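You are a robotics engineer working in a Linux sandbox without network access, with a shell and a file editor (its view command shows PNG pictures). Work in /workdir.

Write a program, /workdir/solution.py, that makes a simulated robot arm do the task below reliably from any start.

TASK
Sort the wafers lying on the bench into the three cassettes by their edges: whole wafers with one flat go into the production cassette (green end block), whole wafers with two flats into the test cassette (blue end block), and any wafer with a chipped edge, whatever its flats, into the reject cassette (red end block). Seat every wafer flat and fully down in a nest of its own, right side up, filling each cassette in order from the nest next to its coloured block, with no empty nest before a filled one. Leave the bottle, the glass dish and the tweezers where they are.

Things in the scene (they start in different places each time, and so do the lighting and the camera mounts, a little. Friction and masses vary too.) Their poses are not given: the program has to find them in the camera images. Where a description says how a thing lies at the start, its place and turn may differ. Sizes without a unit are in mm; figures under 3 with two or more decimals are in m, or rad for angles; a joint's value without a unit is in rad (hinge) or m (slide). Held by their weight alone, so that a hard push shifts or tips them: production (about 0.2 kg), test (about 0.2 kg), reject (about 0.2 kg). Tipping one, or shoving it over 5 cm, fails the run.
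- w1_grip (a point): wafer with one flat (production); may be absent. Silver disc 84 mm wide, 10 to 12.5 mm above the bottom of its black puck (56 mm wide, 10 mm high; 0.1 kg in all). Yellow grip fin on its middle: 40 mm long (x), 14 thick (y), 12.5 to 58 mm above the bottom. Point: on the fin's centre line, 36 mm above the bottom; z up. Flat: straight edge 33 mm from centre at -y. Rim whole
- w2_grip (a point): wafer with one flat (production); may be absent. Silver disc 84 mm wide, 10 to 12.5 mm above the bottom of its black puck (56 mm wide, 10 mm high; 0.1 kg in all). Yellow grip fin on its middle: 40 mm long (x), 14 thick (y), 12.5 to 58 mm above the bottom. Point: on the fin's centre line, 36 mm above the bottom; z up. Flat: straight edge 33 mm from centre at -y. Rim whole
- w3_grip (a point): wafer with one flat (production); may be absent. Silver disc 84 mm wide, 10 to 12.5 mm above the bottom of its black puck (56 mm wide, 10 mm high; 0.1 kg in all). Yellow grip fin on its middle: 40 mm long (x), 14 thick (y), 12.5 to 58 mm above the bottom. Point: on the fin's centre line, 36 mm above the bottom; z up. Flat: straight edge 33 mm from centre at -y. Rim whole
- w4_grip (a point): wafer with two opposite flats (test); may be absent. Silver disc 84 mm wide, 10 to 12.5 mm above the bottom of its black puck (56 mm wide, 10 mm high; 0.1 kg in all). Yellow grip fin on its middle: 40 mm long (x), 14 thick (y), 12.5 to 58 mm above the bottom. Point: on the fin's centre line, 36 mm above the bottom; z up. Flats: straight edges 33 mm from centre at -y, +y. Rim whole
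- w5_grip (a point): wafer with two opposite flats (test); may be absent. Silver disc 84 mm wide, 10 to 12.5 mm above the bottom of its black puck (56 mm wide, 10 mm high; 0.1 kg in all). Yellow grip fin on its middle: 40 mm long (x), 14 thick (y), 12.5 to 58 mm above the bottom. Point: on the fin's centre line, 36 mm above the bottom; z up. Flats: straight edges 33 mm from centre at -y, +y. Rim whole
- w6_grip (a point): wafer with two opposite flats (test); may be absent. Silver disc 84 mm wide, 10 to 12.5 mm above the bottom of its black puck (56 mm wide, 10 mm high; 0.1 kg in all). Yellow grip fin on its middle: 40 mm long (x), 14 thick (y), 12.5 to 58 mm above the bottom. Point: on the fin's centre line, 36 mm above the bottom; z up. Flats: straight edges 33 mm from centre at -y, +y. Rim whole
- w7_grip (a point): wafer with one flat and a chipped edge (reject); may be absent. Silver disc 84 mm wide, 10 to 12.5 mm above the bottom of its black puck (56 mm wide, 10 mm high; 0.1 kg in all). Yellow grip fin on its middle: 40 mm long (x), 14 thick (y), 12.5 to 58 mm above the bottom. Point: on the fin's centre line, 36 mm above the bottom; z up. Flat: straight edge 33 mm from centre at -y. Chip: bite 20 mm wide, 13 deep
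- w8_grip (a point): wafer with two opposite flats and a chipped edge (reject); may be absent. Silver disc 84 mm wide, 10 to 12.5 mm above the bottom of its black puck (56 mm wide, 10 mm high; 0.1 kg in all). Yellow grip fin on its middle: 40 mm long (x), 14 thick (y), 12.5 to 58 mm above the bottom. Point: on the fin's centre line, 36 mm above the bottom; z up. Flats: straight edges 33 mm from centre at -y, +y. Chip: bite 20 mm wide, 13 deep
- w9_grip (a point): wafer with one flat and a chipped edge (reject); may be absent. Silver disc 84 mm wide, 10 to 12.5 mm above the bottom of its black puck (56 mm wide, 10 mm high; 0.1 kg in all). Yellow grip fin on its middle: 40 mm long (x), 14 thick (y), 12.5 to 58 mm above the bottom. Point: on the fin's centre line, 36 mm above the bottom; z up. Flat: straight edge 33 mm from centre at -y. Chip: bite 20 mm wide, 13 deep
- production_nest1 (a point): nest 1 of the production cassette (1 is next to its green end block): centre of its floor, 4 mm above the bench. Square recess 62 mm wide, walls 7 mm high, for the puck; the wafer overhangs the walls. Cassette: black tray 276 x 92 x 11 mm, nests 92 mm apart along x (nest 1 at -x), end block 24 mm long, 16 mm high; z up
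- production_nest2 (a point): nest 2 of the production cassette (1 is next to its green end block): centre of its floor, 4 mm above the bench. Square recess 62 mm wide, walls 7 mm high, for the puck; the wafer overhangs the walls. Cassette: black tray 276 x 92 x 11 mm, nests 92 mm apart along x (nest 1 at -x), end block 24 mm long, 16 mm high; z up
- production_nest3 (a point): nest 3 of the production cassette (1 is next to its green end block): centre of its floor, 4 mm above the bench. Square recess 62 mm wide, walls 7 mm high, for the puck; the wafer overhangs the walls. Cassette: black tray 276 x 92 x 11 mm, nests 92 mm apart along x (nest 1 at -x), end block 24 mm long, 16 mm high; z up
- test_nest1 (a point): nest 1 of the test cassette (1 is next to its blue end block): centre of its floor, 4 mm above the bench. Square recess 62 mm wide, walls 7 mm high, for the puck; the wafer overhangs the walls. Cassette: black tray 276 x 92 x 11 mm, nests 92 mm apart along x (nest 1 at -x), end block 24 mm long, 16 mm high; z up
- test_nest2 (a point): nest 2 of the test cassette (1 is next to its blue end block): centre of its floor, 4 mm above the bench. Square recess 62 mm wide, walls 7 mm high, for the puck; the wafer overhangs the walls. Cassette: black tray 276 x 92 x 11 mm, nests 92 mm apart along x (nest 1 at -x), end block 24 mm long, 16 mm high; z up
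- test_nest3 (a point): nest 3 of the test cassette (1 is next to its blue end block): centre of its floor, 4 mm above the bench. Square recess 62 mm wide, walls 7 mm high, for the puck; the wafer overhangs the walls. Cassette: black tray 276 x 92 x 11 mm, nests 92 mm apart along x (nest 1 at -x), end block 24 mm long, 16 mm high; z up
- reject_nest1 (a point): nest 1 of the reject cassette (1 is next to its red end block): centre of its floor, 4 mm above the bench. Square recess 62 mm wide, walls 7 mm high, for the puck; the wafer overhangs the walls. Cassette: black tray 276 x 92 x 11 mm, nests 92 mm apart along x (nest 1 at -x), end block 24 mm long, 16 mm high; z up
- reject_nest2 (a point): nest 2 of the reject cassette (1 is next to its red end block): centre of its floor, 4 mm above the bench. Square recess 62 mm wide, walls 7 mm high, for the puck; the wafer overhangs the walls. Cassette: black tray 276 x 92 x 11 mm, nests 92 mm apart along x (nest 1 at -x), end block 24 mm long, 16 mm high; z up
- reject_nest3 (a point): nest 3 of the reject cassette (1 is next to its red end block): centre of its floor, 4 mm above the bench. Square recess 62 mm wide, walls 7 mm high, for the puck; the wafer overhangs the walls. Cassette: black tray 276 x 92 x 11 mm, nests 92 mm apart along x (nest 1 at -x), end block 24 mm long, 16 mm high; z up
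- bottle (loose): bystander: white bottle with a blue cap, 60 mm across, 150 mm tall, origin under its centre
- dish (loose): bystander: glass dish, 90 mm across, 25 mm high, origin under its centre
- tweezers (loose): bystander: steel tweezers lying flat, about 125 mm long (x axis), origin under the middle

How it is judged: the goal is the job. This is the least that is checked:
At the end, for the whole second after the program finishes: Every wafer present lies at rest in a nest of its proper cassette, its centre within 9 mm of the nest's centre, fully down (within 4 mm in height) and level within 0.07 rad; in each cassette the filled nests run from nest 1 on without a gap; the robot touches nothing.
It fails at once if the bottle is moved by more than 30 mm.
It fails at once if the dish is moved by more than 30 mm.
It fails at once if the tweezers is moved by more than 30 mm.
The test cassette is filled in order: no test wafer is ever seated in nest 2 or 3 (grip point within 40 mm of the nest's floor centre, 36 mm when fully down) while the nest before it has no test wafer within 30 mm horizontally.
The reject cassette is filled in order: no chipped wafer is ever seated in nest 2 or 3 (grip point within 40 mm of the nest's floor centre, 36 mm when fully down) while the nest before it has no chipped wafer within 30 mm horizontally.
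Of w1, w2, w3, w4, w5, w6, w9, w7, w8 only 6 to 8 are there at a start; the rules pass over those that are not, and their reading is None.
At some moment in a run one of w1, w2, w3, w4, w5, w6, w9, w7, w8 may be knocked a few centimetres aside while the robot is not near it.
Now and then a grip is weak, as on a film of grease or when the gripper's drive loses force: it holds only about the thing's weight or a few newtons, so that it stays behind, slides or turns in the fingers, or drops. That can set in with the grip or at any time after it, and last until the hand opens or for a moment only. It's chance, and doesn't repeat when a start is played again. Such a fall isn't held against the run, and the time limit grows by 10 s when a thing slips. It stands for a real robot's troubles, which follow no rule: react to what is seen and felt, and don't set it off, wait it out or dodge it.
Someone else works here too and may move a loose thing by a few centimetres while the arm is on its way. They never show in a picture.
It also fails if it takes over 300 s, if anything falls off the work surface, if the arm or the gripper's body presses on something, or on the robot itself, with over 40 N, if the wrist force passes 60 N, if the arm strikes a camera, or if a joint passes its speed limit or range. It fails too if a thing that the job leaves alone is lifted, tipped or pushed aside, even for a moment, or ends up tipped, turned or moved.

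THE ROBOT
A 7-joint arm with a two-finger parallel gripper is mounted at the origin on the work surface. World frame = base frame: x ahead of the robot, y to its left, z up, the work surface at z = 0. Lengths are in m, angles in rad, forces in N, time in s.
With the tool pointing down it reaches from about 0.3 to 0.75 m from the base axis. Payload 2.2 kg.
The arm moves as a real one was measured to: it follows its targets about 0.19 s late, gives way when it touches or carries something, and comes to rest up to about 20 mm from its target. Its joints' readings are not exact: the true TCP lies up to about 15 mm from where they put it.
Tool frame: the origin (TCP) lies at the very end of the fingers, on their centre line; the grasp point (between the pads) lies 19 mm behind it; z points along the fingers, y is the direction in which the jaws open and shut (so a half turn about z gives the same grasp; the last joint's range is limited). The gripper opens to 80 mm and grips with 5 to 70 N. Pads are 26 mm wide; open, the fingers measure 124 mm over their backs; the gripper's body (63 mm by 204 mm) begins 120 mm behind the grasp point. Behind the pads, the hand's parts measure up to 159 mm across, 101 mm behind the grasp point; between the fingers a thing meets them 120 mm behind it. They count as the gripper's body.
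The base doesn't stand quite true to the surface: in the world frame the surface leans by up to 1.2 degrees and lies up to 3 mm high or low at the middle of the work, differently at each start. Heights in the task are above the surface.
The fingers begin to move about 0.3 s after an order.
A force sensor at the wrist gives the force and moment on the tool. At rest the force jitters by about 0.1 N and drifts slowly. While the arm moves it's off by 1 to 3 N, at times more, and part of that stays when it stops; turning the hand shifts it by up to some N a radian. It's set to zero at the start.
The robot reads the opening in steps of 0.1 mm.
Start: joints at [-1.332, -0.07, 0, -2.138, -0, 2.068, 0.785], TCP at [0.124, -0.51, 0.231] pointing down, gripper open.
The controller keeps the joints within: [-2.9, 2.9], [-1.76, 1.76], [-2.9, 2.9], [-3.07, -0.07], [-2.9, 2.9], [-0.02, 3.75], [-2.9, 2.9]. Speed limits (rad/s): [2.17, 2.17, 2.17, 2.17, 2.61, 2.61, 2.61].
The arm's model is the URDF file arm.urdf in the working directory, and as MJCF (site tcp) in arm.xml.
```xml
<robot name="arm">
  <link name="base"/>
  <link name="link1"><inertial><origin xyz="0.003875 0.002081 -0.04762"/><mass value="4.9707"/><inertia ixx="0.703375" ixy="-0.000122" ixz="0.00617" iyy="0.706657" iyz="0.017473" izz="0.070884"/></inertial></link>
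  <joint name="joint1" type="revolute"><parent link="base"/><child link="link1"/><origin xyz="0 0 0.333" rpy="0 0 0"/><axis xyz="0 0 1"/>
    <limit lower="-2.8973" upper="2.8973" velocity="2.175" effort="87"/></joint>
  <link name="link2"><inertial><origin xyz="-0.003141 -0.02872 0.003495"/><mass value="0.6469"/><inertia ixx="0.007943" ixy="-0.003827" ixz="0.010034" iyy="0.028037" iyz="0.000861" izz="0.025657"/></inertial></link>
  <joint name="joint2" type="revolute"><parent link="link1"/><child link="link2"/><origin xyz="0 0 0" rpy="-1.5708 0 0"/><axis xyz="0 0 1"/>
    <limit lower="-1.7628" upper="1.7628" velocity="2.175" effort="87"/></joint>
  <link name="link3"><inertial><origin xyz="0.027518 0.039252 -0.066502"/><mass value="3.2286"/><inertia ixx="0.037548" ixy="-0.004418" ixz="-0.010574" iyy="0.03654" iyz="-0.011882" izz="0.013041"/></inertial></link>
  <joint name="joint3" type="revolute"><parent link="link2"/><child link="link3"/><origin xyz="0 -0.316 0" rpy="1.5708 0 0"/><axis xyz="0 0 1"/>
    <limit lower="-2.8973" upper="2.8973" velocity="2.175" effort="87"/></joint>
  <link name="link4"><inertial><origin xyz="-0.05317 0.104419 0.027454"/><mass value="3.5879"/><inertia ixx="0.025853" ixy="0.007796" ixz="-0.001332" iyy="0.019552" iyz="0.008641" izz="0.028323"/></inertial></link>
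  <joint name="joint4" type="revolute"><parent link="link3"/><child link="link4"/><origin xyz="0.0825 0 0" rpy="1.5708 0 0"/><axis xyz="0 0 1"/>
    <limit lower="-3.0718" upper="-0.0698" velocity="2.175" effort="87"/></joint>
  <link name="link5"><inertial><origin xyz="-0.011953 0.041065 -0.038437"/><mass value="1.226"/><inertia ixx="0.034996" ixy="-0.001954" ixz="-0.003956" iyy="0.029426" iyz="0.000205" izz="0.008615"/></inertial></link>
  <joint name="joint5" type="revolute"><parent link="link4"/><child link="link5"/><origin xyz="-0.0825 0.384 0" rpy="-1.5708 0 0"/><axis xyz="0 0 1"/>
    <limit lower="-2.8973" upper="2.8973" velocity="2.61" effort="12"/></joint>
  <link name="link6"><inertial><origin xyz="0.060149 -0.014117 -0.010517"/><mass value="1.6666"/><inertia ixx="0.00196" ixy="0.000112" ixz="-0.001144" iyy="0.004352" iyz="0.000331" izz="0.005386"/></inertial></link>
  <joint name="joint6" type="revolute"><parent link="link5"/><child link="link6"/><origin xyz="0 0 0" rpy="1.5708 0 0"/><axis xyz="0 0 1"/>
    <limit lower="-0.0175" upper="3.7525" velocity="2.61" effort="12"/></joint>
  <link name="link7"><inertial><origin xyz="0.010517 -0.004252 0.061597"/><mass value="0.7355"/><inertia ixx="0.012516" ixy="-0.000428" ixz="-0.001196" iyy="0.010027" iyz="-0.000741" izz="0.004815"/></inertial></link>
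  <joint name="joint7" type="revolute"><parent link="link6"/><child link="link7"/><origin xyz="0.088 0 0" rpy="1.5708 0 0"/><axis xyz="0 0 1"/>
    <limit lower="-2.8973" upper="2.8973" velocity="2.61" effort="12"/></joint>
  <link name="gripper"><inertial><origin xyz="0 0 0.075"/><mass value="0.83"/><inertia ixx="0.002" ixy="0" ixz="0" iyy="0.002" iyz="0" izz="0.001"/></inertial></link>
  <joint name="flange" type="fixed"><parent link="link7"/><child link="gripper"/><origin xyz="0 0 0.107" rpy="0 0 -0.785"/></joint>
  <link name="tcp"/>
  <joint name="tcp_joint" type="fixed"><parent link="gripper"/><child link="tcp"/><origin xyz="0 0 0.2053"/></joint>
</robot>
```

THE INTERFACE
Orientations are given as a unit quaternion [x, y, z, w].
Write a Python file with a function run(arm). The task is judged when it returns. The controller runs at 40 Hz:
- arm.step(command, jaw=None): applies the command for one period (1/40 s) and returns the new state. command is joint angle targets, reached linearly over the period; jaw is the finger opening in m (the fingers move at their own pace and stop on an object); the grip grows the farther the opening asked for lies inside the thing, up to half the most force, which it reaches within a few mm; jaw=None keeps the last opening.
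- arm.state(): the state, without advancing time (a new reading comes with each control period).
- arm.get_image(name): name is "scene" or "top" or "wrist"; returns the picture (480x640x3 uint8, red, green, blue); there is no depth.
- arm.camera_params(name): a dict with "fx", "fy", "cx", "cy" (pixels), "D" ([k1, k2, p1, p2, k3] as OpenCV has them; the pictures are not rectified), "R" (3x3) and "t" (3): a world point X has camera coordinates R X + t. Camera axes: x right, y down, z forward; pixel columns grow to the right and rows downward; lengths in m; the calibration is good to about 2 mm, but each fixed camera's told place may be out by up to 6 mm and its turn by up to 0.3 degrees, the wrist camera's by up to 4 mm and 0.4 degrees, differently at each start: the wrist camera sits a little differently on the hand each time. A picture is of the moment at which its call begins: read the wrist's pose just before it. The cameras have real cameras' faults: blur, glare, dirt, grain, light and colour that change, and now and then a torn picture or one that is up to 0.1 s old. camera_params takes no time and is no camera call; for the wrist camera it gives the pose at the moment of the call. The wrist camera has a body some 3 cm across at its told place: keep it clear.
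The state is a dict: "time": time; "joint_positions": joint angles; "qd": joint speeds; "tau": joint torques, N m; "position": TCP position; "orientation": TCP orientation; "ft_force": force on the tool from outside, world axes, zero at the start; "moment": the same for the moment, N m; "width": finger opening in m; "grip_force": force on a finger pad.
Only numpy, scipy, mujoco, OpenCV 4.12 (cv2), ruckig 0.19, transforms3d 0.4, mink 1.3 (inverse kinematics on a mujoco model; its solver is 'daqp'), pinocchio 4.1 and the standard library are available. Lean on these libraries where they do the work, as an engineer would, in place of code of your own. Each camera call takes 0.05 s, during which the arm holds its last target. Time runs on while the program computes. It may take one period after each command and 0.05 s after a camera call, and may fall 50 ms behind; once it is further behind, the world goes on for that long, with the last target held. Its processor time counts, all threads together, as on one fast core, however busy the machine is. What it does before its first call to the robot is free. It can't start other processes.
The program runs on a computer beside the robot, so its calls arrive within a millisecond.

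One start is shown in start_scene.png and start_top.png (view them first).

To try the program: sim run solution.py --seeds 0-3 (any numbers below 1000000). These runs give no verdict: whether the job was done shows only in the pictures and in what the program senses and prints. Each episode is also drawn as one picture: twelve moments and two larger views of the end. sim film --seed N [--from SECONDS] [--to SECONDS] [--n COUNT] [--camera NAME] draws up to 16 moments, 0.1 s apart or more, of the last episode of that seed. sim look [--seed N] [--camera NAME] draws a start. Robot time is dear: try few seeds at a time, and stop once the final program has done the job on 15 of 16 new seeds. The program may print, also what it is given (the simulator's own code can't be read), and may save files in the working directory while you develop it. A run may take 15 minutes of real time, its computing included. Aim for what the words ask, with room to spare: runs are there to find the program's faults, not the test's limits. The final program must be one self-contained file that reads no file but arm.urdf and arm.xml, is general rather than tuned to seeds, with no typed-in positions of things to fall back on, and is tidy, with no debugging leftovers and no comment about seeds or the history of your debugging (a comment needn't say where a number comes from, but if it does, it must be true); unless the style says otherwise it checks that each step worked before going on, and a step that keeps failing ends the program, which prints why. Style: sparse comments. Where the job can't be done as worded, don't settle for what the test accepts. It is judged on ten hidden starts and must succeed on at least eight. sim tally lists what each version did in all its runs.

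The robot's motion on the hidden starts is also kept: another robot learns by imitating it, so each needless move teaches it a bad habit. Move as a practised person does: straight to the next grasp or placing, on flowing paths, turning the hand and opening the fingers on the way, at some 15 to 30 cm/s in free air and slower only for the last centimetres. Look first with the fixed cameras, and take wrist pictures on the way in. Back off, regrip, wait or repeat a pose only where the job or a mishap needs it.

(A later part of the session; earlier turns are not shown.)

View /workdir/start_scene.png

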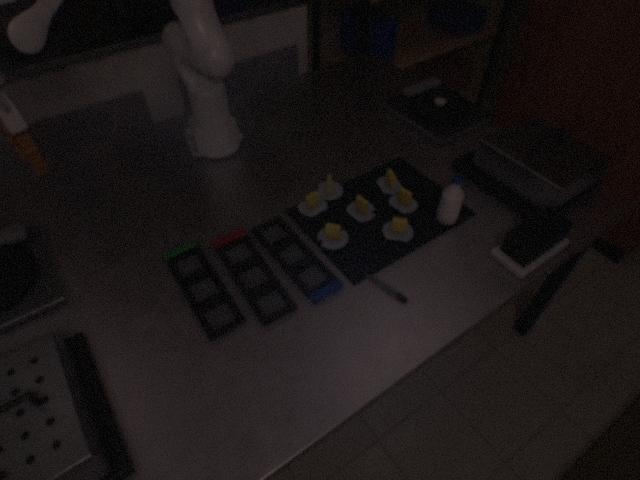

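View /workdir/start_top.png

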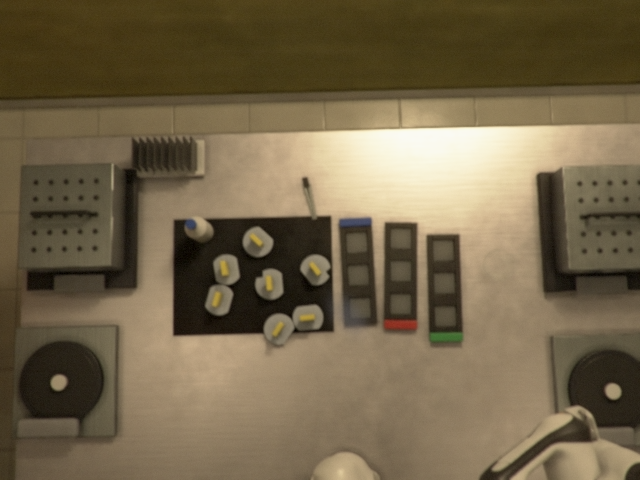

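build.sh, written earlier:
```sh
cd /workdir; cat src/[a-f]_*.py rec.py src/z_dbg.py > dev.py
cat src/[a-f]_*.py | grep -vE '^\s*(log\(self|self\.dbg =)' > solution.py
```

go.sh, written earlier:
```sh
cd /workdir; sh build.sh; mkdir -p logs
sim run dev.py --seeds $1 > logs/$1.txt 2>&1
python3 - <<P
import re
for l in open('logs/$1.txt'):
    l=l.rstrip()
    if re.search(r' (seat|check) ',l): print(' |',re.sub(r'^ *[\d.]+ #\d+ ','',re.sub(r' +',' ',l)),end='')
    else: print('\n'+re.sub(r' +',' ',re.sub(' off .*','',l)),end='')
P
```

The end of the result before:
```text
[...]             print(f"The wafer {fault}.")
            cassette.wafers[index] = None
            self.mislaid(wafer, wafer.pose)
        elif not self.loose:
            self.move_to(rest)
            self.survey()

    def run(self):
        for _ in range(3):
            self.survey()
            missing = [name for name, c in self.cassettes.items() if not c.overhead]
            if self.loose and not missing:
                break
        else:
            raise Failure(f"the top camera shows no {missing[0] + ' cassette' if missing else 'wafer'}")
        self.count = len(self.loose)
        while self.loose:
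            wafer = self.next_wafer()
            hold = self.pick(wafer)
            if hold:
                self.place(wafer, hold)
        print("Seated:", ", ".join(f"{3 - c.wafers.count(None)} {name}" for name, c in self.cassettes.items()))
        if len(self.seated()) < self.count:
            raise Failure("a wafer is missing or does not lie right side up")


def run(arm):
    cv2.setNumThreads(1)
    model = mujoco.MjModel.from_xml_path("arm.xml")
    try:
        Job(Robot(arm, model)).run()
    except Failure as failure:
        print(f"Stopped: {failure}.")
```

```bash
cd /workdir && awk 'length>122{print FILENAME": "FNR": "length": "$0}' solution.py; cat src/z_dbg.py rec.py; sed -n 283,306p src/e_vision.py; cat ed.py; grep -n "\.image" *.py | grep -v -e ^dev -e ^solution | head
```

```bash
cd /workdir && sim tally; cat chipset.py ends.py; ls data pics | head -80
```

```text
solution.py: 304: 123:     return Edges(points, np.tile(along, (count, 1)), np.tile(np.asarray(out, float), (count, 1)), np.full(count, polarity))
solution.py: 427: 129: FIN = join(*(line(out * far + FIN_TOP * UP, out, half - 0.003, 2 + int(half / 0.003)) for out, far, half in sides(FIN_X, FIN_Y)))
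solution.py: 501: 123:             and f.contrast > 0.21 and f.light[1] > 0.5 and f.light[2] < min(f.light[0] + 0.3 * f.contrast, 0.93 * b.max())]
solution.py: 524: 128:         guess = Pose([*block.xy, 0] + rot_z(yaw)[:, 0] * (TRAY_X + BLOCK_LENGTH / 2), rot_z(yaw)).doubted(0.02, 1e-3, 1e-3, 0.1)
solution.py: 542: 130:     pixels = cv2.initUndistortRectifyMap(view.K, view.D * [1, 1, 1, 1, 0], np.linalg.inv(plane), np.eye(3), size, cv2.CV_32FC2)[0]
solution.py: 568: 127:     return [f.xy for f in blobs(view, rgb, yellow, 45, 0.14, z + 0.045, 2) if 0.02 < f.length < 0.1 and 0.007 < f.width < 0.06]
solution.py: 776: 124:         bare = [min((apart(p, self.nest(i)) for i in range(3) if self.wafers[i]), default=1) > RADIUS for p in edges.points]
solution.py: 908: 127:         yaw = min((y for y in yaws if low - 0.15 * (abs(y - aim) < 0.2) < y < high), key=lambda y: abs(y - aim) + 0.4 * abs(y))

_LOG=[]
def log(job,*a,quiet=False):
    r=job.robot;n=len(r.arm.pics)-1
    P=lambda d:(d[0].p,d[0].R,d[1])
    if a[0]=='W': w=a[1];a=('W',id(w),P(w.dbg),dict(w.flat),w.chip_score,w.classified,w.expected,w.upset,w.pose.p)
    if a[0]=='C': a=('C',P(a[1].dbg),a[1].pose.p,a[1].pose.R,a[2] and P(a[2].dbg),a[2] and a[2].last_view and a[2].doubt(a[3]),*a[3:])
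    _LOG.append((r.time,n,a))
    if not quiet: print('%.1f #%d'%(r.time,n),*a)
_run=run
def run(arm):
    arm=_Rec(arm)
    try: _run(arm)
    finally: arm.save('r',_LOG)

DROPS=[]
class _Rec:
    def __init__(s, arm):
        s.arm=arm; s.steps=[]; s.pics=[]; s.last={}; s.dt=-99
    def step(s,c,jaw=None):
        if DROPS and s.steps:
            l=s.steps[-1][2]
            if l['grip_force']>20 and l['position'][2]>.1 and l['position'][1]<DROPS[0][1] and l['time']>max(DROPS[0][0],s.dt+12): s.dt=l['time'];DROPS.pop(0);print('%.1f TEST DROP'%s.dt)
        if s.steps and s.steps[-1][2]['time']<s.dt+.15: jaw=.02
        st=s.arm.step(c,jaw); s.steps.append((np.array(c),jaw,st)); return st
    def state(s): return s.arm.state()
    def camera_params(s,n):
        s.last[n]=s.arm.camera_params(n); return s.last[n]
    def get_image(s,n):
        st=s.arm.state(); p=s.arm.camera_params(n); im=s.arm.get_image(n); s.pics.append((n,st,p,im)); return im
    def save(s,tag,extra=None):
        import pickle
        k=int(abs(s.arm.camera_params('top')['t'][0])*1e7)
        pickle.dump(dict(steps=s.steps,pics=[(*p[:3],cv2.imencode('.jpg',p[3][...,::-1],[1,96,cv2.IMWRITE_JPEG_SAMPLING_FACTOR,cv2.IMWRITE_JPEG_SAMPLING_FACTOR_444])[1]) for p in s.pics[:380]],extra=extra),open(f'data/{tag}_{k}.pkl','wb')); print('saved',f'data/{tag}_{k}.pkl')
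def find_cassette(view, rgb, channel, hidden, before):
    """The pose of the cassette whose end block has this colour, or None."""
    planes = list(cv2.split(rgb))
    own = planes.pop(channel)
    blocks = [b for b in blobs(view, rgb, own - np.maximum(*planes), 17, 0.1, BLOCK_TOP)
              if 0.055 < b.length < 0.115 and 0.01 < b.width < 0.04
              and (not before or apart(b.xy, before([-TRAY_X, 0, 0])) < 0.09)]
    if not blocks:
        return None
    block = max(blocks, key=lambda b: b.contrast * b.light[channel] / b.light.sum())
    fits = []
    for yaw in (block.yaw - np.pi / 2, block.yaw + np.pi / 2):
        guess = Pose([*block.xy, 0] + rot_z(yaw)[:, 0] * (TRAY_X + BLOCK_LENGTH / 2), rot_z(yaw)).doubted(0.02, 1e-3, 1e-3, 0.1)
        edges = only(tray_edges(guess, view.eye), np.s_[::2])
        start = search(view, hidden, guess, edges, 0.015, turns=np.linspace(-0.1, 0.1, 9))
        fits.append(refine(view, hidden, guess, start, edges))
    pose, _, met = max(fits, key=lambda fit: fit[2])
    return pose if met > (0.6 if before else 0.45) else None


def tray_matches(view, hidden, pose, edges, span=0.05, cell=0.002):
    """How well a cassette's edges fit the picture for every horizontal shift within the span."""
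    corner = np.array([-TRAY_X - BLOCK_LENGTH, -TRAY_Y, (FLOOR + TRAY_TOP) / 2])
    col, row = np.rint((edges.points - corner)[:, :2] / cell).astype(int).T
def edit(fn,*pairs):
    s=open('/workdir/src/'+fn).read()
    for a,b in pairs:
        assert s.count(a)==1,(s.count(a),a)
        s=s.replace(a,b)
    open('/workdir/src/'+fn,'w').write(s)
def between(fn,a,b,new):
    s=open('/workdir/src/'+fn).read();assert s.count(a)==1,a
    i=s.index(a);j=s.index(b,i) if b else len(s)
    open('/workdir/src/'+fn,'w').write(s[:i]+new+s[j:])
chipset.py:14:                im=sample(v.image,v.project(p(np.dstack([x,y,0*x+DISC_TOP]))))[...,::-1];im=cv2.normalize(im,None,0,255,cv2.NORM_MINMAX);cv2.putText(im,key+' '+a[1][:4],(2,12),0,.45,(0,0,255));T.append(im)
lib.py:13:    im=(255*(v.image[...,::-1]/255)**.7).astype(np.uint8);im[cv2.morphologyEx(v.hidden,cv2.MORPH_GRADIENT,np.ones((2,2)))>0]=(255,0,255)
probe1.py:11:        self.image = image
probe1.py:33:    rgb = cv2.GaussianBlur(view.image.astype(np.float32), (0, 0), 0.8)
t2.py:13:        im=sample(v.image,v.project(p(np.dstack([x,y,0*x+DISC_TOP]))))[...,::-1].copy()
t3.py:9:                ims=[mkview(p).image for n,p in P[i:i+3]]
t3.py:24:            u=v.project(np.array([*x.xy,.052]));im=cv2.resize(cv2.getRectSubPix(v.image,(50,50),tuple(u))[...,::-1],None,fx=3,fy=3);cv2.putText(im,str(len(T)),(2,14),0,.5,(0,0,255));T.append(im)
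t7.py:4:    d=pickle.load(open(f'data/r_{k}.pkl','rb'));v=mkview(d['pics'][n]);T.append(cv2.resize(v.image[y:y+170,x:x+230,::-1],None,fx=4,fy=4,interpolation=cv2.INTER_CUBIC))
top.py:11:        self.image = image
top.py:33:    rgb = cv2.GaussianBlur(view.image.astype(np.float32), (0, 0), 0.8)
```

```text
version 1, probe0.py: 4 runs, on seeds 0-3; peak wrist force 0 N, highest fall 0 mm, largest shift of a thing to be left alone 0 mm
version 2, probe0.py: 12 runs, on seeds 4-15; peak wrist force 0 N, highest fall 0 mm, largest shift of a thing to be left alone 0 mm
version 3, probe1.py: 1 runs, on seeds 4; peak wrist force 3 N, highest fall 0 mm, largest shift of a thing to be left alone 0 mm
version 4, dev.py: 1 runs, on seeds 4; peak wrist force 2 N, highest fall 0 mm, largest shift of a thing to be left alone 0 mm
version 5, dev.py: 1 runs, on seeds 4; peak wrist force 8 N, highest fall 0 mm, largest shift of a thing to be left alone 0 mm
version 6, dev.py: 2 runs, on seeds 5-6; peak wrist force 7 N, highest fall 0 mm, largest shift of a thing to be left alone 0 mm
version 7, dev.py: 4 runs, on seeds 6-9; peak wrist force 75 N, highest fall 0 mm, largest shift of a thing to be left alone 0 mm
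version 8, dev.py: 6 runs, on seeds 7-12; peak wrist force 9 N, highest fall 0 mm, largest shift of a thing to be left alone 0 mm
version 9, dev.py: 2 runs, on seeds 13-14; peak wrist force 32 N, highest fall 71 mm, largest shift of a thing to be left alone 0 mm
The program as it stands hasn't run.
from lib import *
import os
out=pickle.load(open('data/chips.pkl','rb')) if os.path.exists('data/chips.pkl') else {}
T=[]
for fn in sorted(glob.glob('data/r_*.pkl')):
    d=pickle.load(open(fn,'rb'));fr=[]
    for t,n,a in d['extra']:
        if a[0]=='W' and a[2][2]>.55 and n<len(d['pics']): fr.append((d['pics'][n],a[2][:2]));fl=a[3]
        if a[0]=='close' and fr:
            key=f'{fn[7:-4]}#{n}'
            if key not in out:
                out[key]=dict(frames=[f for f in fr if abs(wrap(yaw_of(f[1][1])-yaw_of(fr[-1][1][1])))<.15],flat=fl,kind=a[1])
                pic,p=fr[max(0,len(fr)-4)];v=mkview(pic);p=Pose(*p);x,y=np.meshgrid(np.linspace(-.05,.05,170),np.linspace(.05,-.05,170))
                im=sample(v.image,v.project(p(np.dstack([x,y,0*x+DISC_TOP]))))[...,::-1];im=cv2.normalize(im,None,0,255,cv2.NORM_MINMAX);cv2.putText(im,key+' '+a[1][:4],(2,12),0,.45,(0,0,255));T.append(im)
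            fr=[]
pickle.dump(out,open('data/chips.pkl','wb'));tile(T,10,'m2.png')
import cv2,sys,numpy as np
T=[]
for f in sys.argv[1:]:
    im=cv2.imread(f);a=cv2.resize(im[815:1025,720:1080],None,fx=2.5,fy=2.5,interpolation=cv2.INTER_CUBIC);b=cv2.resize(im[675:,:600],(700,525));cv2.putText(a,f[10:-4],(5,25),0,.9,(0,0,255),2);T.append(cv2.resize(np.hstack([a,b]),None,fx=.62,fy=.62,interpolation=cv2.INTER_AREA))
T+=[0*T[0]]*(len(T)%2);cv2.imwrite('m2.png',np.vstack([np.hstack(T[i:i+2]) for i in range(0,len(T),2)]))
data:
chips.pkl
old
p1_181714.pkl
r_100403.pkl
r_116192.pkl
r_153982.pkl
r_302361.pkl
r_315539.pkl
r_86668.pkl
s00.pkl
s01.pkl
s02.pkl
s03.pkl
s04.pkl
s05.pkl
s06.pkl
s07.pkl
s08.pkl
s09.pkl
s10.pkl
s11.pkl
s12.pkl
s13.pkl
s14.pkl
s15.pkl

pics:
film_17_4.png
film_18_4.png
film_19_4.png
film_21_5.png
film_21_6.png
film_25_6.png
film_25_7.png
film_25_8.png
film_25_9.png
film_31_10.png
film_31_11.png
film_31_12.png
film_31_7.png
film_31_8.png
film_31_9.png
film_33_13.png
film_33_14.png
look_1.png
look_2.png
look_3.png
look_4.png
part_0_8.png
```

```bash
cd /workdir && cat > e9.py <<'E'
from ed import *
edit('e_vision.py',
('class View:\n','\n\nclass View:\n'),
('        self.image = image\n',''),
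('''    points = np.asarray(centre) + np.linspace(-half, half, count)[:, None] * along
    return Edges(points, np.tile(along, (count, 1)), np.tile(np.asarray(out, float), (count, 1)), np.full(count, polarity))''',
'''    points = np.asarray(centre) + np.linspace(-half, half, count)[:, None] * along
    each = np.ones((count, 1))
    return Edges(points, each * along, each * out, np.full(count, polarity))'''),
('''2 + int(half / 0.003)) for out, far, half in sides(FIN_X, FIN_Y)))''','''2 + int(half / 0.003))
             for out, far, half in sides(FIN_X, FIN_Y)))'''),
('''            and f.contrast > 0.21 and f.light[1] > 0.5 and f.light[2] <''','''            and f.contrast > 0.21 and f.light[1] > 0.5
            and f.light[2] <'''),
('''        guess = Pose([*block.xy, 0] + rot_z(yaw)[:, 0] * (TRAY_X + BLOCK_LENGTH / 2), rot_z(yaw)).doubted(0.02, 1e-3, 1e-3, 0.1)
''','''        middle = [*block.xy, 0] + rot_z(yaw)[:, 0] * (TRAY_X + BLOCK_LENGTH / 2)
        guess = Pose(middle, rot_z(yaw)).doubted(0.02, 1e-3, 1e-3, 0.1)
'''),
('''    pixels = cv2.initUndistortRectifyMap(view.K, view.D * [1, 1, 1, 1, 0], np.linalg.inv(plane), np.eye(3), size, cv2.CV_32FC2)[0]''',
'''    pixels, _ = cv2.initUndistortRectifyMap(view.K, view.D[:4], np.linalg.inv(plane), np.eye(3), size, cv2.CV_32FC2)'''),
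('''z + 0.045, 2) if 0.02 < f.length''','''z + 0.045, 2)
            if 0.02 < f.length'''),
('''        bare = [min((apart(p, self.nest(i)) for i in range(3) if self.wafers[i]), default=1) > RADIUS for p in edges.points]
''','''        filled = [self.nest(i) for i in range(3) if self.wafers[i]]
        bare = [all(apart(p, nest) > RADIUS for nest in filled) for p in edges.points]
'''))
edit('f_job.py',
('''        yaw = min((y for y in yaws if low - 0.15 * (abs(y - aim) < 0.2) < y < high), key=lambda y: abs(y - aim) + 0.4 * abs(y))
''','''        allowed = [y for y in yaws if low - 0.15 * (abs(y - aim) < 0.2) < y < high]
        yaw = min(allowed, key=lambda y: abs(y - aim) + 0.4 * abs(y))
'''),
('''    def steer(self''','''    def opening_at(self, xy):
        return np.clip(2 * (self.bottle_gap(xy) - 0.066), 0.03, OPENING)

    def steer(self'''),
('opening = np.clip(2 * (self.bottle_gap(goal.p) - 0.066), 0.03, OPENING)','opening = self.opening_at(goal.p)'),
('''        robot.jaw, robot.touching, robot.load, deadline = OPENING, True, 0.0, robot.time + 1.5
''','''        robot.jaw, robot.touching, robot.load = self.opening_at(robot.position), True, 0.0
        deadline = robot.time + 1.5
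'''),
('return np.abs(gap[:2]).max() < 0.006 and gap[2] < 0.007 and tilt < 0.07','return bool(np.abs(gap[:2]).max() < 0.006 and gap[2] < 0.007 and tilt < 0.07)'),
)
edit('b_const.py',
('RADIUS, FLAT,','# Sizes across are half sizes; heights are above the bench.\nRADIUS, FLAT,'),
('PAD_GAP, BEVEL, BLOCK_BEVEL = 0.0023, 0.0004, 0.001\n','PAD_GAP = 0.0023  # between a nest\'s light floor and its walls\nBEVEL, BLOCK_BEVEL = 0.0004, 0.001\n'),
('PRESS = 0.006\n','PRESS = 0.006  # how far below the seat the hand aims\n'),
('CRUISE = 0.115\n','CRUISE = 0.115  # TCP height at which a held wafer clears the other fins\n'))
E
python3 e9.py && cat >> src/z_dbg.py <<'E'
_vi=View.__init__
def _init(s,image,params): _vi(s,image,params); s.image=image
View.__init__=_init
E
sh build.sh; python3 -c "import solution"; python3 -m pyflakes solution.py 2>&1 | head; python3 -m pycodestyle --max-line-length=122 solution.py 2>&1 | head; grep -n -B3 -A1 "^class View\|^Goal =\|^class Profile\|^class Failure" solution.py; mv data/r_*.pkl data/old/; head -8 lib.py
```

```text
python3.13: No module named pycodestyle
42-MAX_TRIES = 5
43-
44-
45:class Failure(Exception):
46-    pass
--
63-    return np.hypot(a[0] - b[0], a[1] - b[1])
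64-
65-
66:class Profile:
67-    """Jerk-limited motion towards a goal that may change at any time."""
--
231-
232-
233-
234:class View:
235-    """A picture with its camera; for the wrist camera also the hand's pose and motion."""
--
817-        return apparent
818-
819-
820:Goal = namedtuple("Goal", "p yaw lean")
821-
exec(''.join(open(f'src/{n}.py').read() for n in('a_head','b_const','c_util','d_motion','e_vision')))
import pickle,glob,time,sys
cv2.setNumThreads(1)
np.set_printoptions(precision=2,suppress=True,linewidth=190)
M=mujoco.MjModel.from_xml_path('arm.xml');MD=mujoco.MjData(M)
def mkview(p):
    n,st,par,im=p;im=im if im.ndim==3 else cv2.imdecode(im,1)[...,::-1].copy();v=View(im,par)
    if n=='wrist':
```

```bash
cd /workdir && sed -i 's/v=View(im,par)$/v=View(im,par);v.image=im/' lib.py && sed -i '1d' src/e_vision.py && sh build.sh && python3 - <<'E'
s=open('solution.py').read();print(s.count('\n\n\n\n'))
E
grep -n -B3 "^class View" solution.py; sh go.sh 100-103
```

```text
0
230-        return view
231-
232-
233:class View:

seed 100: ran (53.24 s, 0.49 s of it while the program computed)
 peaks (forces smoothed over 0.04 s; joint_speed as a share of its limit): {'wrist_N': 8.11, 'joint_speed': 0.48}; upsets: ['w8 knocked at 16.3 s']
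 printed:
 0.3 #2 survey 6 new 6 unmatched 0 vacated 0
 4.1 #10 close production True [-3.6 2.8] -0.48 [427. 51. 6.] | seat 0 far 0.9 above -1.3 push 4.6 waited 1.47 hold [-1. 0. 25.] -0.0 | check [ 1.1 -1.2 -0.7] 0.02
 10.0 #34 close reject True [2.8 3.4] 0.65 [557. 136. 7.] | seat 0 far 1.0 above -1.1 push 4.3 waited 1.38 hold [-1. 0. 26.] 0.01 | check [-0.1 -2.1 0.3] 0.024
 18.8 #60 close test True [3.4 3.1] -0.79 [474. 187. 7.] | seat 0 far 0.4 above -2.4 push 0.4 waited 1.62 hold [-1. 0. 26.] 0.01 | check [-0.7 1.2 -2.7] 0.031
 26.7 #87 close reject True [ 3.3 -4.1] 0.64 [678. 226. 7.] | seat 1 far 1.1 above -0.9 push 4.3 waited 1.45 hold [-0. 0. 26.] 0.0 | check [ 0.2 -1.8 -0.4] 0.019
 35.9 #114 close test True [3. 3.2] -0.81 [574. 289. 7.] | seat 1 far 1.0 above 0.2 push 3.4 waited 1.50 hold [-1. 0. 37.] -0.0 | check [-0.8 1.5 0.2] 0.017
 45.0 #140 close production True [-3.5 1.9] -0.55 [415. 468. 8.] | seat 1 far 1.0 above 0.3 push 5.1 waited 1.33 hold [-0. 0. 25.] -0.0 | check [ 1.5 -1.1 0.6] 0.018
 Seated: 2 reject, 2 production, 2 test
 saved data/r_45305.pkl
seed 101: ran (71.14 s, 0.64 s of it while the program computed)
 peaks (forces smoothed over 0.04 s; joint_speed as a share of its limit): {'wrist_N': 8.62, 'joint_speed': 0.69}; upsets: ['w2 knocked at 32.5 s']
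 printed:
 0.3 #2 survey 8 new 8 unmatched 0 vacated 0
 4.0 #9 close test True [3.9 4. ] -0.75 [453. 89. 1.] | seat 0 far 0.3 above -1.4 push 3.5 waited 1.53 hold [ 1. 1. 26.] -0.04 | check [-0.1 2. -3.2] 0.026
 10.8 #34 close test True [3.7 3.1] -0.78 [673. 83. 7.] | seat 1 far 0.7 above -0.3 push 5.7 waited 1.57 hold [ 1. 1. 26.] -0.05 | check [-0.8 1.5 0.1] 0.007
 17.6 #58 close reject True [3.2 3.5] 0.62 [578. 85. 4.] | seat 0 far 0.8 above -1.3 push 6.0 waited 1.45 hold [ 0. 1. 27.] 0.04 | check [ 1.3 -0.6 -1. ] 0.016
 23.9 #81 close reject True [-3.8 3.8] 0.72 [463. 198. 0.] | seat 1 far 0.7 above -1.2 push 6.0 waited 1.40 hold [ 0. 1. 27.] 0.04 | check [ 1.4 -0.6 -0.5] 0.013
 30.9 #107 close test True [4. 4.9] -0.75 [573. 189. 3.] | seat 2 far 0.3 above -2.4 push 2.6 waited 1.80 hold [ 0. 1. 26.] -0.02 | check [-1.3 1.1 1.3] 0.005
 39.4 #135 close production True [-4.4 4.3] -0.82 [457. 299. 0.] | seat 0 far 0.3 above -0.5 push 5.4 waited 1.58 hold [-0. 1. 26.] -0.02 | check [ 0.3 -1. 0.7] 0.02
 49.0 #164 close reject True [-3.4 3.9] 0.73 [575. 302. 3.] | seat 2 far 6.0 above 5.0 push 5.9 waited 1.12 hold [ 0. 1. 32.] -0.04 | check [-3.5 0.6 2.3] 0.153 | check [-3.4 0.4 2.9] 0.153 | check [-3.2 0.3 2.4] 0.149
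 The wafer is not down in its nest.
 56.3 #194 close reject True [-5.5 2.4] 0.68 [658. -54. 15.] | seat 2 far 0.6 above 0.2 push 6.0 waited 1.32 hold [ 1. 1. 25.] -0.01 | check [ 2.8 -0.4 -1.6] 0.019
 62.2 #213 close production True [-4.1 3.7] -0.63 [422. 384. -3.] | seat 1 far 0.3 above -2.2 push 4.0 waited 1.30 hold [-0. 1. 25.] -0.02 | check [ 0.3 -1.2 -0.9] 0.019
 Seated: 3 reject, 2 production, 3 test
 saved data/r_230994.pkl
seed 102: ran (70.38 s, 0.55 s of it while the program computed)
 peaks (forces smoothed over 0.04 s; joint_speed as a share of its limit): {'wrist_N': 9.27, 'joint_speed': 0.57}; upsets: ['w6 knocked at 11.6 s', 'w1 was moved 26 mm at 17.7 s']
 printed:
 0.3 #2 survey 8 new 8 unmatched 0 vacated 0
 3.9 #9 close test True [3.7 3.9] -0.75 [553. 66. 1.] | seat 0 far 0.4 above -2.8 push 2.7 waited 1.45 hold [ 0. 0. 26.] -0.01 | check [-0.1 1.4 -1.8] 0.022
 11.8 #35 close reject True [ 3.2 -4.3] 0.81 [715. 98. 2.] | seat 0 far 1.1 above -0.6 push 6.0 waited 1.40 hold [-1. -0. 25.] -0.0 | check [ 1.3 -0.4 -0.3] 0.02
 18.7 #61 close test True [2.9 3.6] -0.71 [471. 148. 1.] | seat 1 far 0.8 above -0.6 push 5.3 waited 1.57 hold [-0. -0. 25.] -0.01 | check [-0.3 0.7 -0.4] 0.019
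 27.5 #89 close production True [ 3.1 -3.5] -0.76 [556. 184. 2.] | seat 0 far 0.9 above -1.5 push 3.9 waited 1.50 hold [-1. -0. 25.] -0.0 | check [ 0.3 -1.3 -0.9] 0.016
 35.2 #114 close reject True [3.7 3.7] 0.68 [662. 229. 3.] | seat 1 far 0.8 above -0.8 push 4.6 waited 1.45 hold [ 1. 0. 26.] -0.01 | check [ 1.4 -1. -1.3] 0.024
 42.7 #139 close reject True [-3.7 3.5] 0.78 [576. 347. 4.] | seat 2 far 0.7 above -1.5 push 2.9 waited 1.42 hold [ 0. 0. 25.] -0.01 | check [ 0.8 -1.4 -1.7] 0.019
 51.6 #167 close production True [-5.5 1.5] -0.65 [315. 335. 2.] | seat 1 far 0.6 above -3.1 push 1.2 waited 1.40 hold [-0. 0. 25.] -0.01 | check [ 0.3 -1.5 -0.1] 0.03
 61.2 #194 close production True [-2.3 2.4] -0.44 [428. 508. 5.] | seat 2 far 0.2 above -2.2 push 2.9 waited 1.52 hold [ 0. 0. 25.] -0.02 | check [ 0.8 -6. -2.6] 0.027
 Seated: 3 reject, 3 production, 2 test
 saved data/r_194054.pkl
seed 103: ran (69.53 s, 0.61 s of it while the program computed)
 peaks (forces smoothed over 0.04 s; joint_speed as a share of its limit): {'wrist_N': 7.82, 'joint_speed': 0.64}; upsets: ['w1 was moved 18 mm at 2.8 s', 'w6 knocked at 25.0 s']
 printed:
 0.3 #2 survey 8 new 8 unmatched 0 vacated 0
 4.0 #8 close production True [ 3. -3.3] -0.74 [472. 90. 2.] | seat 0 far 0.6 above -2.1 push 4.6 waited 1.40 hold [-0. 2. 27.] -0.01 | check [ 0.4 -1.3 0.1] 0.02
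 11.8 #33 close production True [-3.3 3.2] -0.81 [583. 114. 4.] | seat 1 far 0.8 above -1.0 push 4.1 waited 1.38 hold [-0. 2. 26.] -0.01 | check [ 0.3 -1.3 -0. ] 0.025
 20.0 #59 close production True [ 4.1 -4.9] -0.74 [688. 117. 4.] | seat 2 far 0.5 above -2.8 push 0.1 waited 1.68 hold [-0. 2. 26.] -0.02 | check [-0.6 -0.2 -2.1] 0.016
 28.4 #86 close reject True [4. 3.6] 0.73 [645. 203. 4.] | seat 0 far 0.7 above -1.4 push 5.2 waited 1.43 hold [ 0. 2. 26.] -0.01 | check [ 0.9 -1.7 -1.2] 0.015
 36.7 #113 close test True [5. 4.9] -0.78 [466. 236. 2.] | seat 0 far 0.6 above -3.0 push 0.4 waited 1.62 hold [-1. 2. 26.] -0.0 | check [-0.4 0.6 0.2] 0.018
 44.5 #140 close test True [4.5 4.5] -0.81 [563. 287. 4.] | seat 1 far 0.5 above 0.8 push 5.9 waited 1.60 hold [ 1. 3. 26.] 0.0 | check [-1.4 1.2 0.3] 0.001
 52.2 #166 close reject True [-2.8 3.2] 0.57 [396. 305. -0.] | seat 1 far 0.4 above -1.3 push 3.0 waited 1.62 hold [ 0. 2. 25.] -0.03 | check [ 0.3 -1.2 -1. ] 0.02
 61.4 #195 close test True [4. 4.] -0.75 [556. 378. 5.] | seat 2 far 1.0 above 2.4 push 6.5 waited 1.55 hold [-0. 2. 25.] -0.01 | check [-2.1 0.2 2.6] 0.035
 Seated: 2 reject, 3 production, 3 test
 saved data/r_269272.pkl
seed 100 drawn, picture: /workdir/pics/film_37_100.png
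seed 101 drawn, picture: /workdir/pics/film_37_101.png
seed 102 drawn, picture: /workdir/pics/film_37_102.png
seed 103 drawn, picture: /workdir/pics/film_37_103.png
4 run
```

```bash
cd /workdir && python3 chipset.py && cp m2.png m3.png && python3 ends.py pics/film_37_10{0,1,2,3}.png; python3 show.py 230994 160:195; python3 show.py 194054 194:220;  python3 show.py 269272 195:220
```

View /workdir/m2.png

View /workdir/m3.png

```text
160 47.85 W rel [-33. -79. 113.] [574.83 301.11   2.05] [-0.88 -0.05] 176.8 met 0.88 [-0.43  1.16] 0.58 True
161 48.05 W rel [-19. -33. 113.] [575.03 301.63   2.61] [-0.89 -0.25] 176.7 met 0.89 [-0.92  1.61] 0.63 True
162 48.25 W rel [ -6.  -5. 107.] [575.01 301.78   3.06] [-0.91 -0.22] 176.5 met 0.89 [-1.59  2.23] 0.66 True
163 48.45 W rel [-2. -1. 83.] [574.97 302.12   3.16] [-0.94 -0.19] 176.4 met 0.92 [-2.5   3.06] 0.70 True
164 48.65 W rel [-0. -0. 55.] [574.8  302.39   2.95] [-0.98 -0.13] 176.4 met 0.90 [-3.43  3.89] 0.73 True
168 49.55 H 0.86 [-0.15  1.1  25.63] [-0.02  0.  ] w 12.0 g 35 None None far 370.3 above -9.8
169 49.92 H 0.88 [-0.14  1.09 25.66] [-0.02  0.  ] w 12.0 g 35 None None far 369.5 above -0.1
170 50.30 H 0.84 [-0.15  1.08 25.71] [-0.02  0.  ] w 12.0 g 35 None None far 355.3 above 66.9
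171 50.67 H 0.77 [-0.19  1.04 25.78] [-0.02  0.  ] w 12.0 g 35 None None far 269.6 above 81.1
172 51.05 H 0.75 [-0.2   1.02 25.83] [-0.02  0.  ] w 12.0 g 35 None None far 176.5 above 79.4
173 51.25 H 0.66 [-0.24  1.   25.85] [-0.02  0.  ] w 12.0 g 35 [571.34 -55.48   4.58] [-2.07  0.5 ] 0.9 met 0.69 1.34 far 127.0 above 80.3
174 51.45 H 0.75 [-0.27  0.98 25.9 ] [-0.02  0.  ] w 12.0 g 35 [571.22 -55.79   4.75] [-2.09  0.49] 0.9 met 0.76 0.97 far 74.9 above 82.0
175 51.65 H 0.72 [-0.31  0.96 25.91] [-0.02  0.  ] w 12.0 g 35 [571.12 -56.1    4.69] [-2.07  0.5 ] 0.9 met 0.91 0.67 far 33.5 above 81.7
176 51.85 H 0.65 [ 6.38  0.77 26.69] [-0.26  0.  ] w 11.8 g 35 [570.83 -56.48   4.81] [-2.07  0.5 ] 0.9 met 0.67 0.81 far 6.7 above 76.7
177 52.05 H 0.64 [ 6.41  0.75 26.86] [-0.26  0.  ] w 11.8 g 35 [569.39 -56.48   4.48] [-2.06  0.5 ] 1.0 met 0.94 0.99 far 6.4 above 49.5
178 52.25 H 0.84 [ 0.08  1.02 31.75] [-0.04  0.  ] w 11.8 g 35 [569.14 -56.41   4.5 ] [-2.06  0.49] 1.0 met 0.97 0.73 far 7.1 above 19.3
185 54.15 W rel [-42.  59. 103.] [658.33 -53.93  15.81] [4.74 1.93] 176.7 met 0.78 [-0.4   0.22] 0.37 True
186 54.35 W rel [-61. 109. 100.] [658.59 -53.33  15.71] [4.82 2.22] 176.8 met 0.84 [-0.84  0.34] 0.49 True
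187 54.55 W rel [-60. 143. 101.] [658.66 -53.24  15.29] [4.91 2.29] 176.8 met 0.84 [-1.43  0.34] 0.55 True
188 54.75 W rel [-50. 153. 104.] [658.62 -53.4   15.43] [4.95 2.21] 176.8 met 0.85 [-2.13  0.34] 0.60 True
189 54.95 W rel [-39. 141. 104.] [658.61 -53.51  15.29] [5.03 2.27] 176.8 met 0.83 [-2.68  0.34] 0.61 True
190 55.15 W rel [-28. 104. 102.] [658.5  -53.75  15.52] [5.08 2.28] 176.8 met 0.84 [-3.1   0.37] 0.62 True
191 55.35 W rel [-17.  54. 101.] [658.34 -54.22  15.94] [5.06 2.21] 176.8 met 0.81 [-3.52  0.56] 0.64 True
192 55.55 W rel [ -7.  16. 100.] [658.16 -54.75  16.09] [5.03 2.12] 176.7 met 0.79 [-4.06  1.  ] 0.65 True
193 55.75 W rel [ 2.  2. 86.] [657.72 -54.63  14.96] [5.72 0.59] 176.7 met 0.89 [-4.78  1.7 ] 0.66 True
194 55.95 W rel [ 2.  1. 63.] [657.66 -54.49  14.8 ] [5.9  0.67] 176.5 met 0.88 [-5.55  2.42] 0.68 True
194 60.90 W rel [ 0. -9. 66.] [428.23 507.99   5.76] [-0.45 -0.58] 89.7 met 0.82 [-2.25  2.41] -0.44 True
198 61.85 H 0.71 [ 0.08  0.2  24.67] [-0.01 -0.  ] w 12.3 g 35 None None far 723.6 above 1.1
199 62.23 H 0.75 [ 0.18  0.22 24.52] [-0.01 -0.  ] w 12.3 g 35 None None far 724.3 above 12.3
200 62.60 H 0.80 [ 0.36  0.24 24.51] [-0.02 -0.  ] w 12.3 g 35 None None far 707.4 above 79.2
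201 62.98 H 0.80 [ 0.26  0.22 24.45] [-0.01 -0.  ] w 12.3 g 35 None None far 620.3 above 91.9
202 63.35 H 0.88 [ 0.18  0.2  24.3 ] [-0.01 -0.  ] w 12.3 g 35 None None far 527.4 above 90.5
203 63.73 H 0.89 [ 0.11  0.18 24.21] [-0.01 -0.  ] w 12.3 g 35 None None far 429.0 above 91.5
204 64.10 H 0.90 [ 0.15  0.17 24.12] [-0.01 -0.  ] w 12.3 g 35 None None far 330.7 above 91.3
205 64.47 H 0.85 [ 0.2   0.16 24.06] [-0.01 -0.  ] w 12.3 g 35 None None far 232.5 above 91.6
206 64.80 H 0.70 [ 0.2   0.15 24.17] [-0.01 -0.  ] w 12.3 g 35 [ 571.79 -168.14    0.06] [-1.19 -0.48] -1.1 met 0.41 None far 147.2 above 90.9
207 65.00 H 0.74 [ 0.28  0.14 24.18] [-0.02 -0.  ] w 12.3 g 35 [ 569.63 -170.27   -2.38] [-1.25 -0.43] -1.3 met 0.78 1.88 far 94.9 above 90.9
208 65.20 H 0.72 [ 0.29  0.12 24.3 ] [-0.02 -0.  ] w 12.3 g 35 [ 569.54 -170.55   -2.4 ] [-1.24 -0.36] -1.3 met 0.70 1.26 far 42.3 above 91.4
209 65.40 H 0.69 [ 0.33  0.1  24.4 ] [-0.02 -0.  ] w 12.3 g 35 [ 569.4  -175.26   -2.31] [-1.24 -0.36] -1.4 met 0.66 0.73 far 24.3 above 91.4
210 65.60 H 0.72 [ 0.32  0.09 24.45] [-0.02 -0.  ] w 12.3 g 35 [ 568.96 -174.93    0.5 ] [-1.15 -0.34] -1.4 met 0.78 0.36 far 30.0 above 78.5
211 65.80 H 0.81 [ 0.34  0.08 24.51] [-0.02 -0.  ] w 12.3 g 35 [ 568.89 -175.03   -1.81] [-1.15 -0.33] -1.4 met 0.81 0.46 far 21.3 above 49.5
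212 66.00 H 0.89 [ 0.35  0.07 24.54] [-0.02 -0.  ] w 12.3 g 35 [ 568.85 -175.11   -2.21] [-1.15 -0.33] -1.4 met 0.60 0.67 far 6.6 above 21.0
195 61.08 W rel [-4.  1. 65.] [556.36 378.09   5.04] [-0.27 -0.45] 168.6 met 0.94 [3.95 3.98] -0.75 True
199 62.00 H 0.89 [-0.4   2.21 24.47] [-0.01  0.  ] w 12.1 g 35 None None far 446.6 above 0.7
200 62.38 H 0.90 [-0.35  2.26 24.43] [-0.01  0.  ] w 12.1 g 35 None None far 445.3 above 12.6
201 62.75 H 0.82 [-0.4   2.24 24.47] [-0.01  0.  ] w 12.1 g 35 None None far 428.0 above 79.4
202 63.12 H 0.86 [-0.46  2.23 24.56] [-0.01  0.  ] w 12.1 g 35 None None far 342.9 above 91.4
203 63.50 H 0.86 [-0.48  2.23 24.6 ] [-0.01  0.  ] w 12.1 g 35 None None far 248.4 above 90.2
204 63.88 H 0.86 [-0.48  2.23 24.63] [-0.01  0.  ] w 12.1 g 35 None None far 154.2 above 91.1
205 64.08 H 0.83 [-0.51  2.22 24.66] [-0.01  0.  ] w 12.1 g 35 [559.02 -54.76   1.58] [-0.99  0.9 ] -179.4 met 0.68 1.25 far 103.5 above 90.7
206 64.28 H 0.81 [-0.53  2.21 24.59] [-0.01  0.  ] w 12.1 g 35 [559.26 -55.11   1.54] [-1.    0.92] -179.4 met 0.60 0.92 far 52.2 above 90.5
207 64.47 H 0.89 [-0.6   2.21 24.6 ] [-0.  0.] w 12.1 g 35 [560.29 -54.96   2.68] [-1.1  1. ] -179.3 met 0.73 0.76 far 16.1 above 90.3
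208 64.67 H 0.91 [-0.59  2.2  24.67] [-0.  0.] w 12.1 g 35 [560.16 -54.95   2.23] [-1.11  1.01] -179.3 met 0.82 0.9 far 1.5 above 74.8
209 64.88 H 0.93 [-0.52  2.22 24.74] [-0.01  0.  ] w 12.1 g 35 [558.84 -53.19  -0.4 ] [-1.11  1.03] -179.3 met 0.92 1.55 far 1.2 above 45.8
210 65.08 H 0.93 [-0.47  2.23 24.76] [-0.01  0.  ] w 12.1 g 35 [558.91 -53.01   0.01] [-1.11  1.06] -179.3 met 0.96 1.14 far 2.4 above 25.3
211 65.28 H 0.89 [-0.46  2.24 24.73] [-0.01  0.  ] w 12.1 g 35 [558.96 -52.87   0.17] [-1.11  1.08] -179.3 met 0.95 0.99 far 1.6 above 11.9
```

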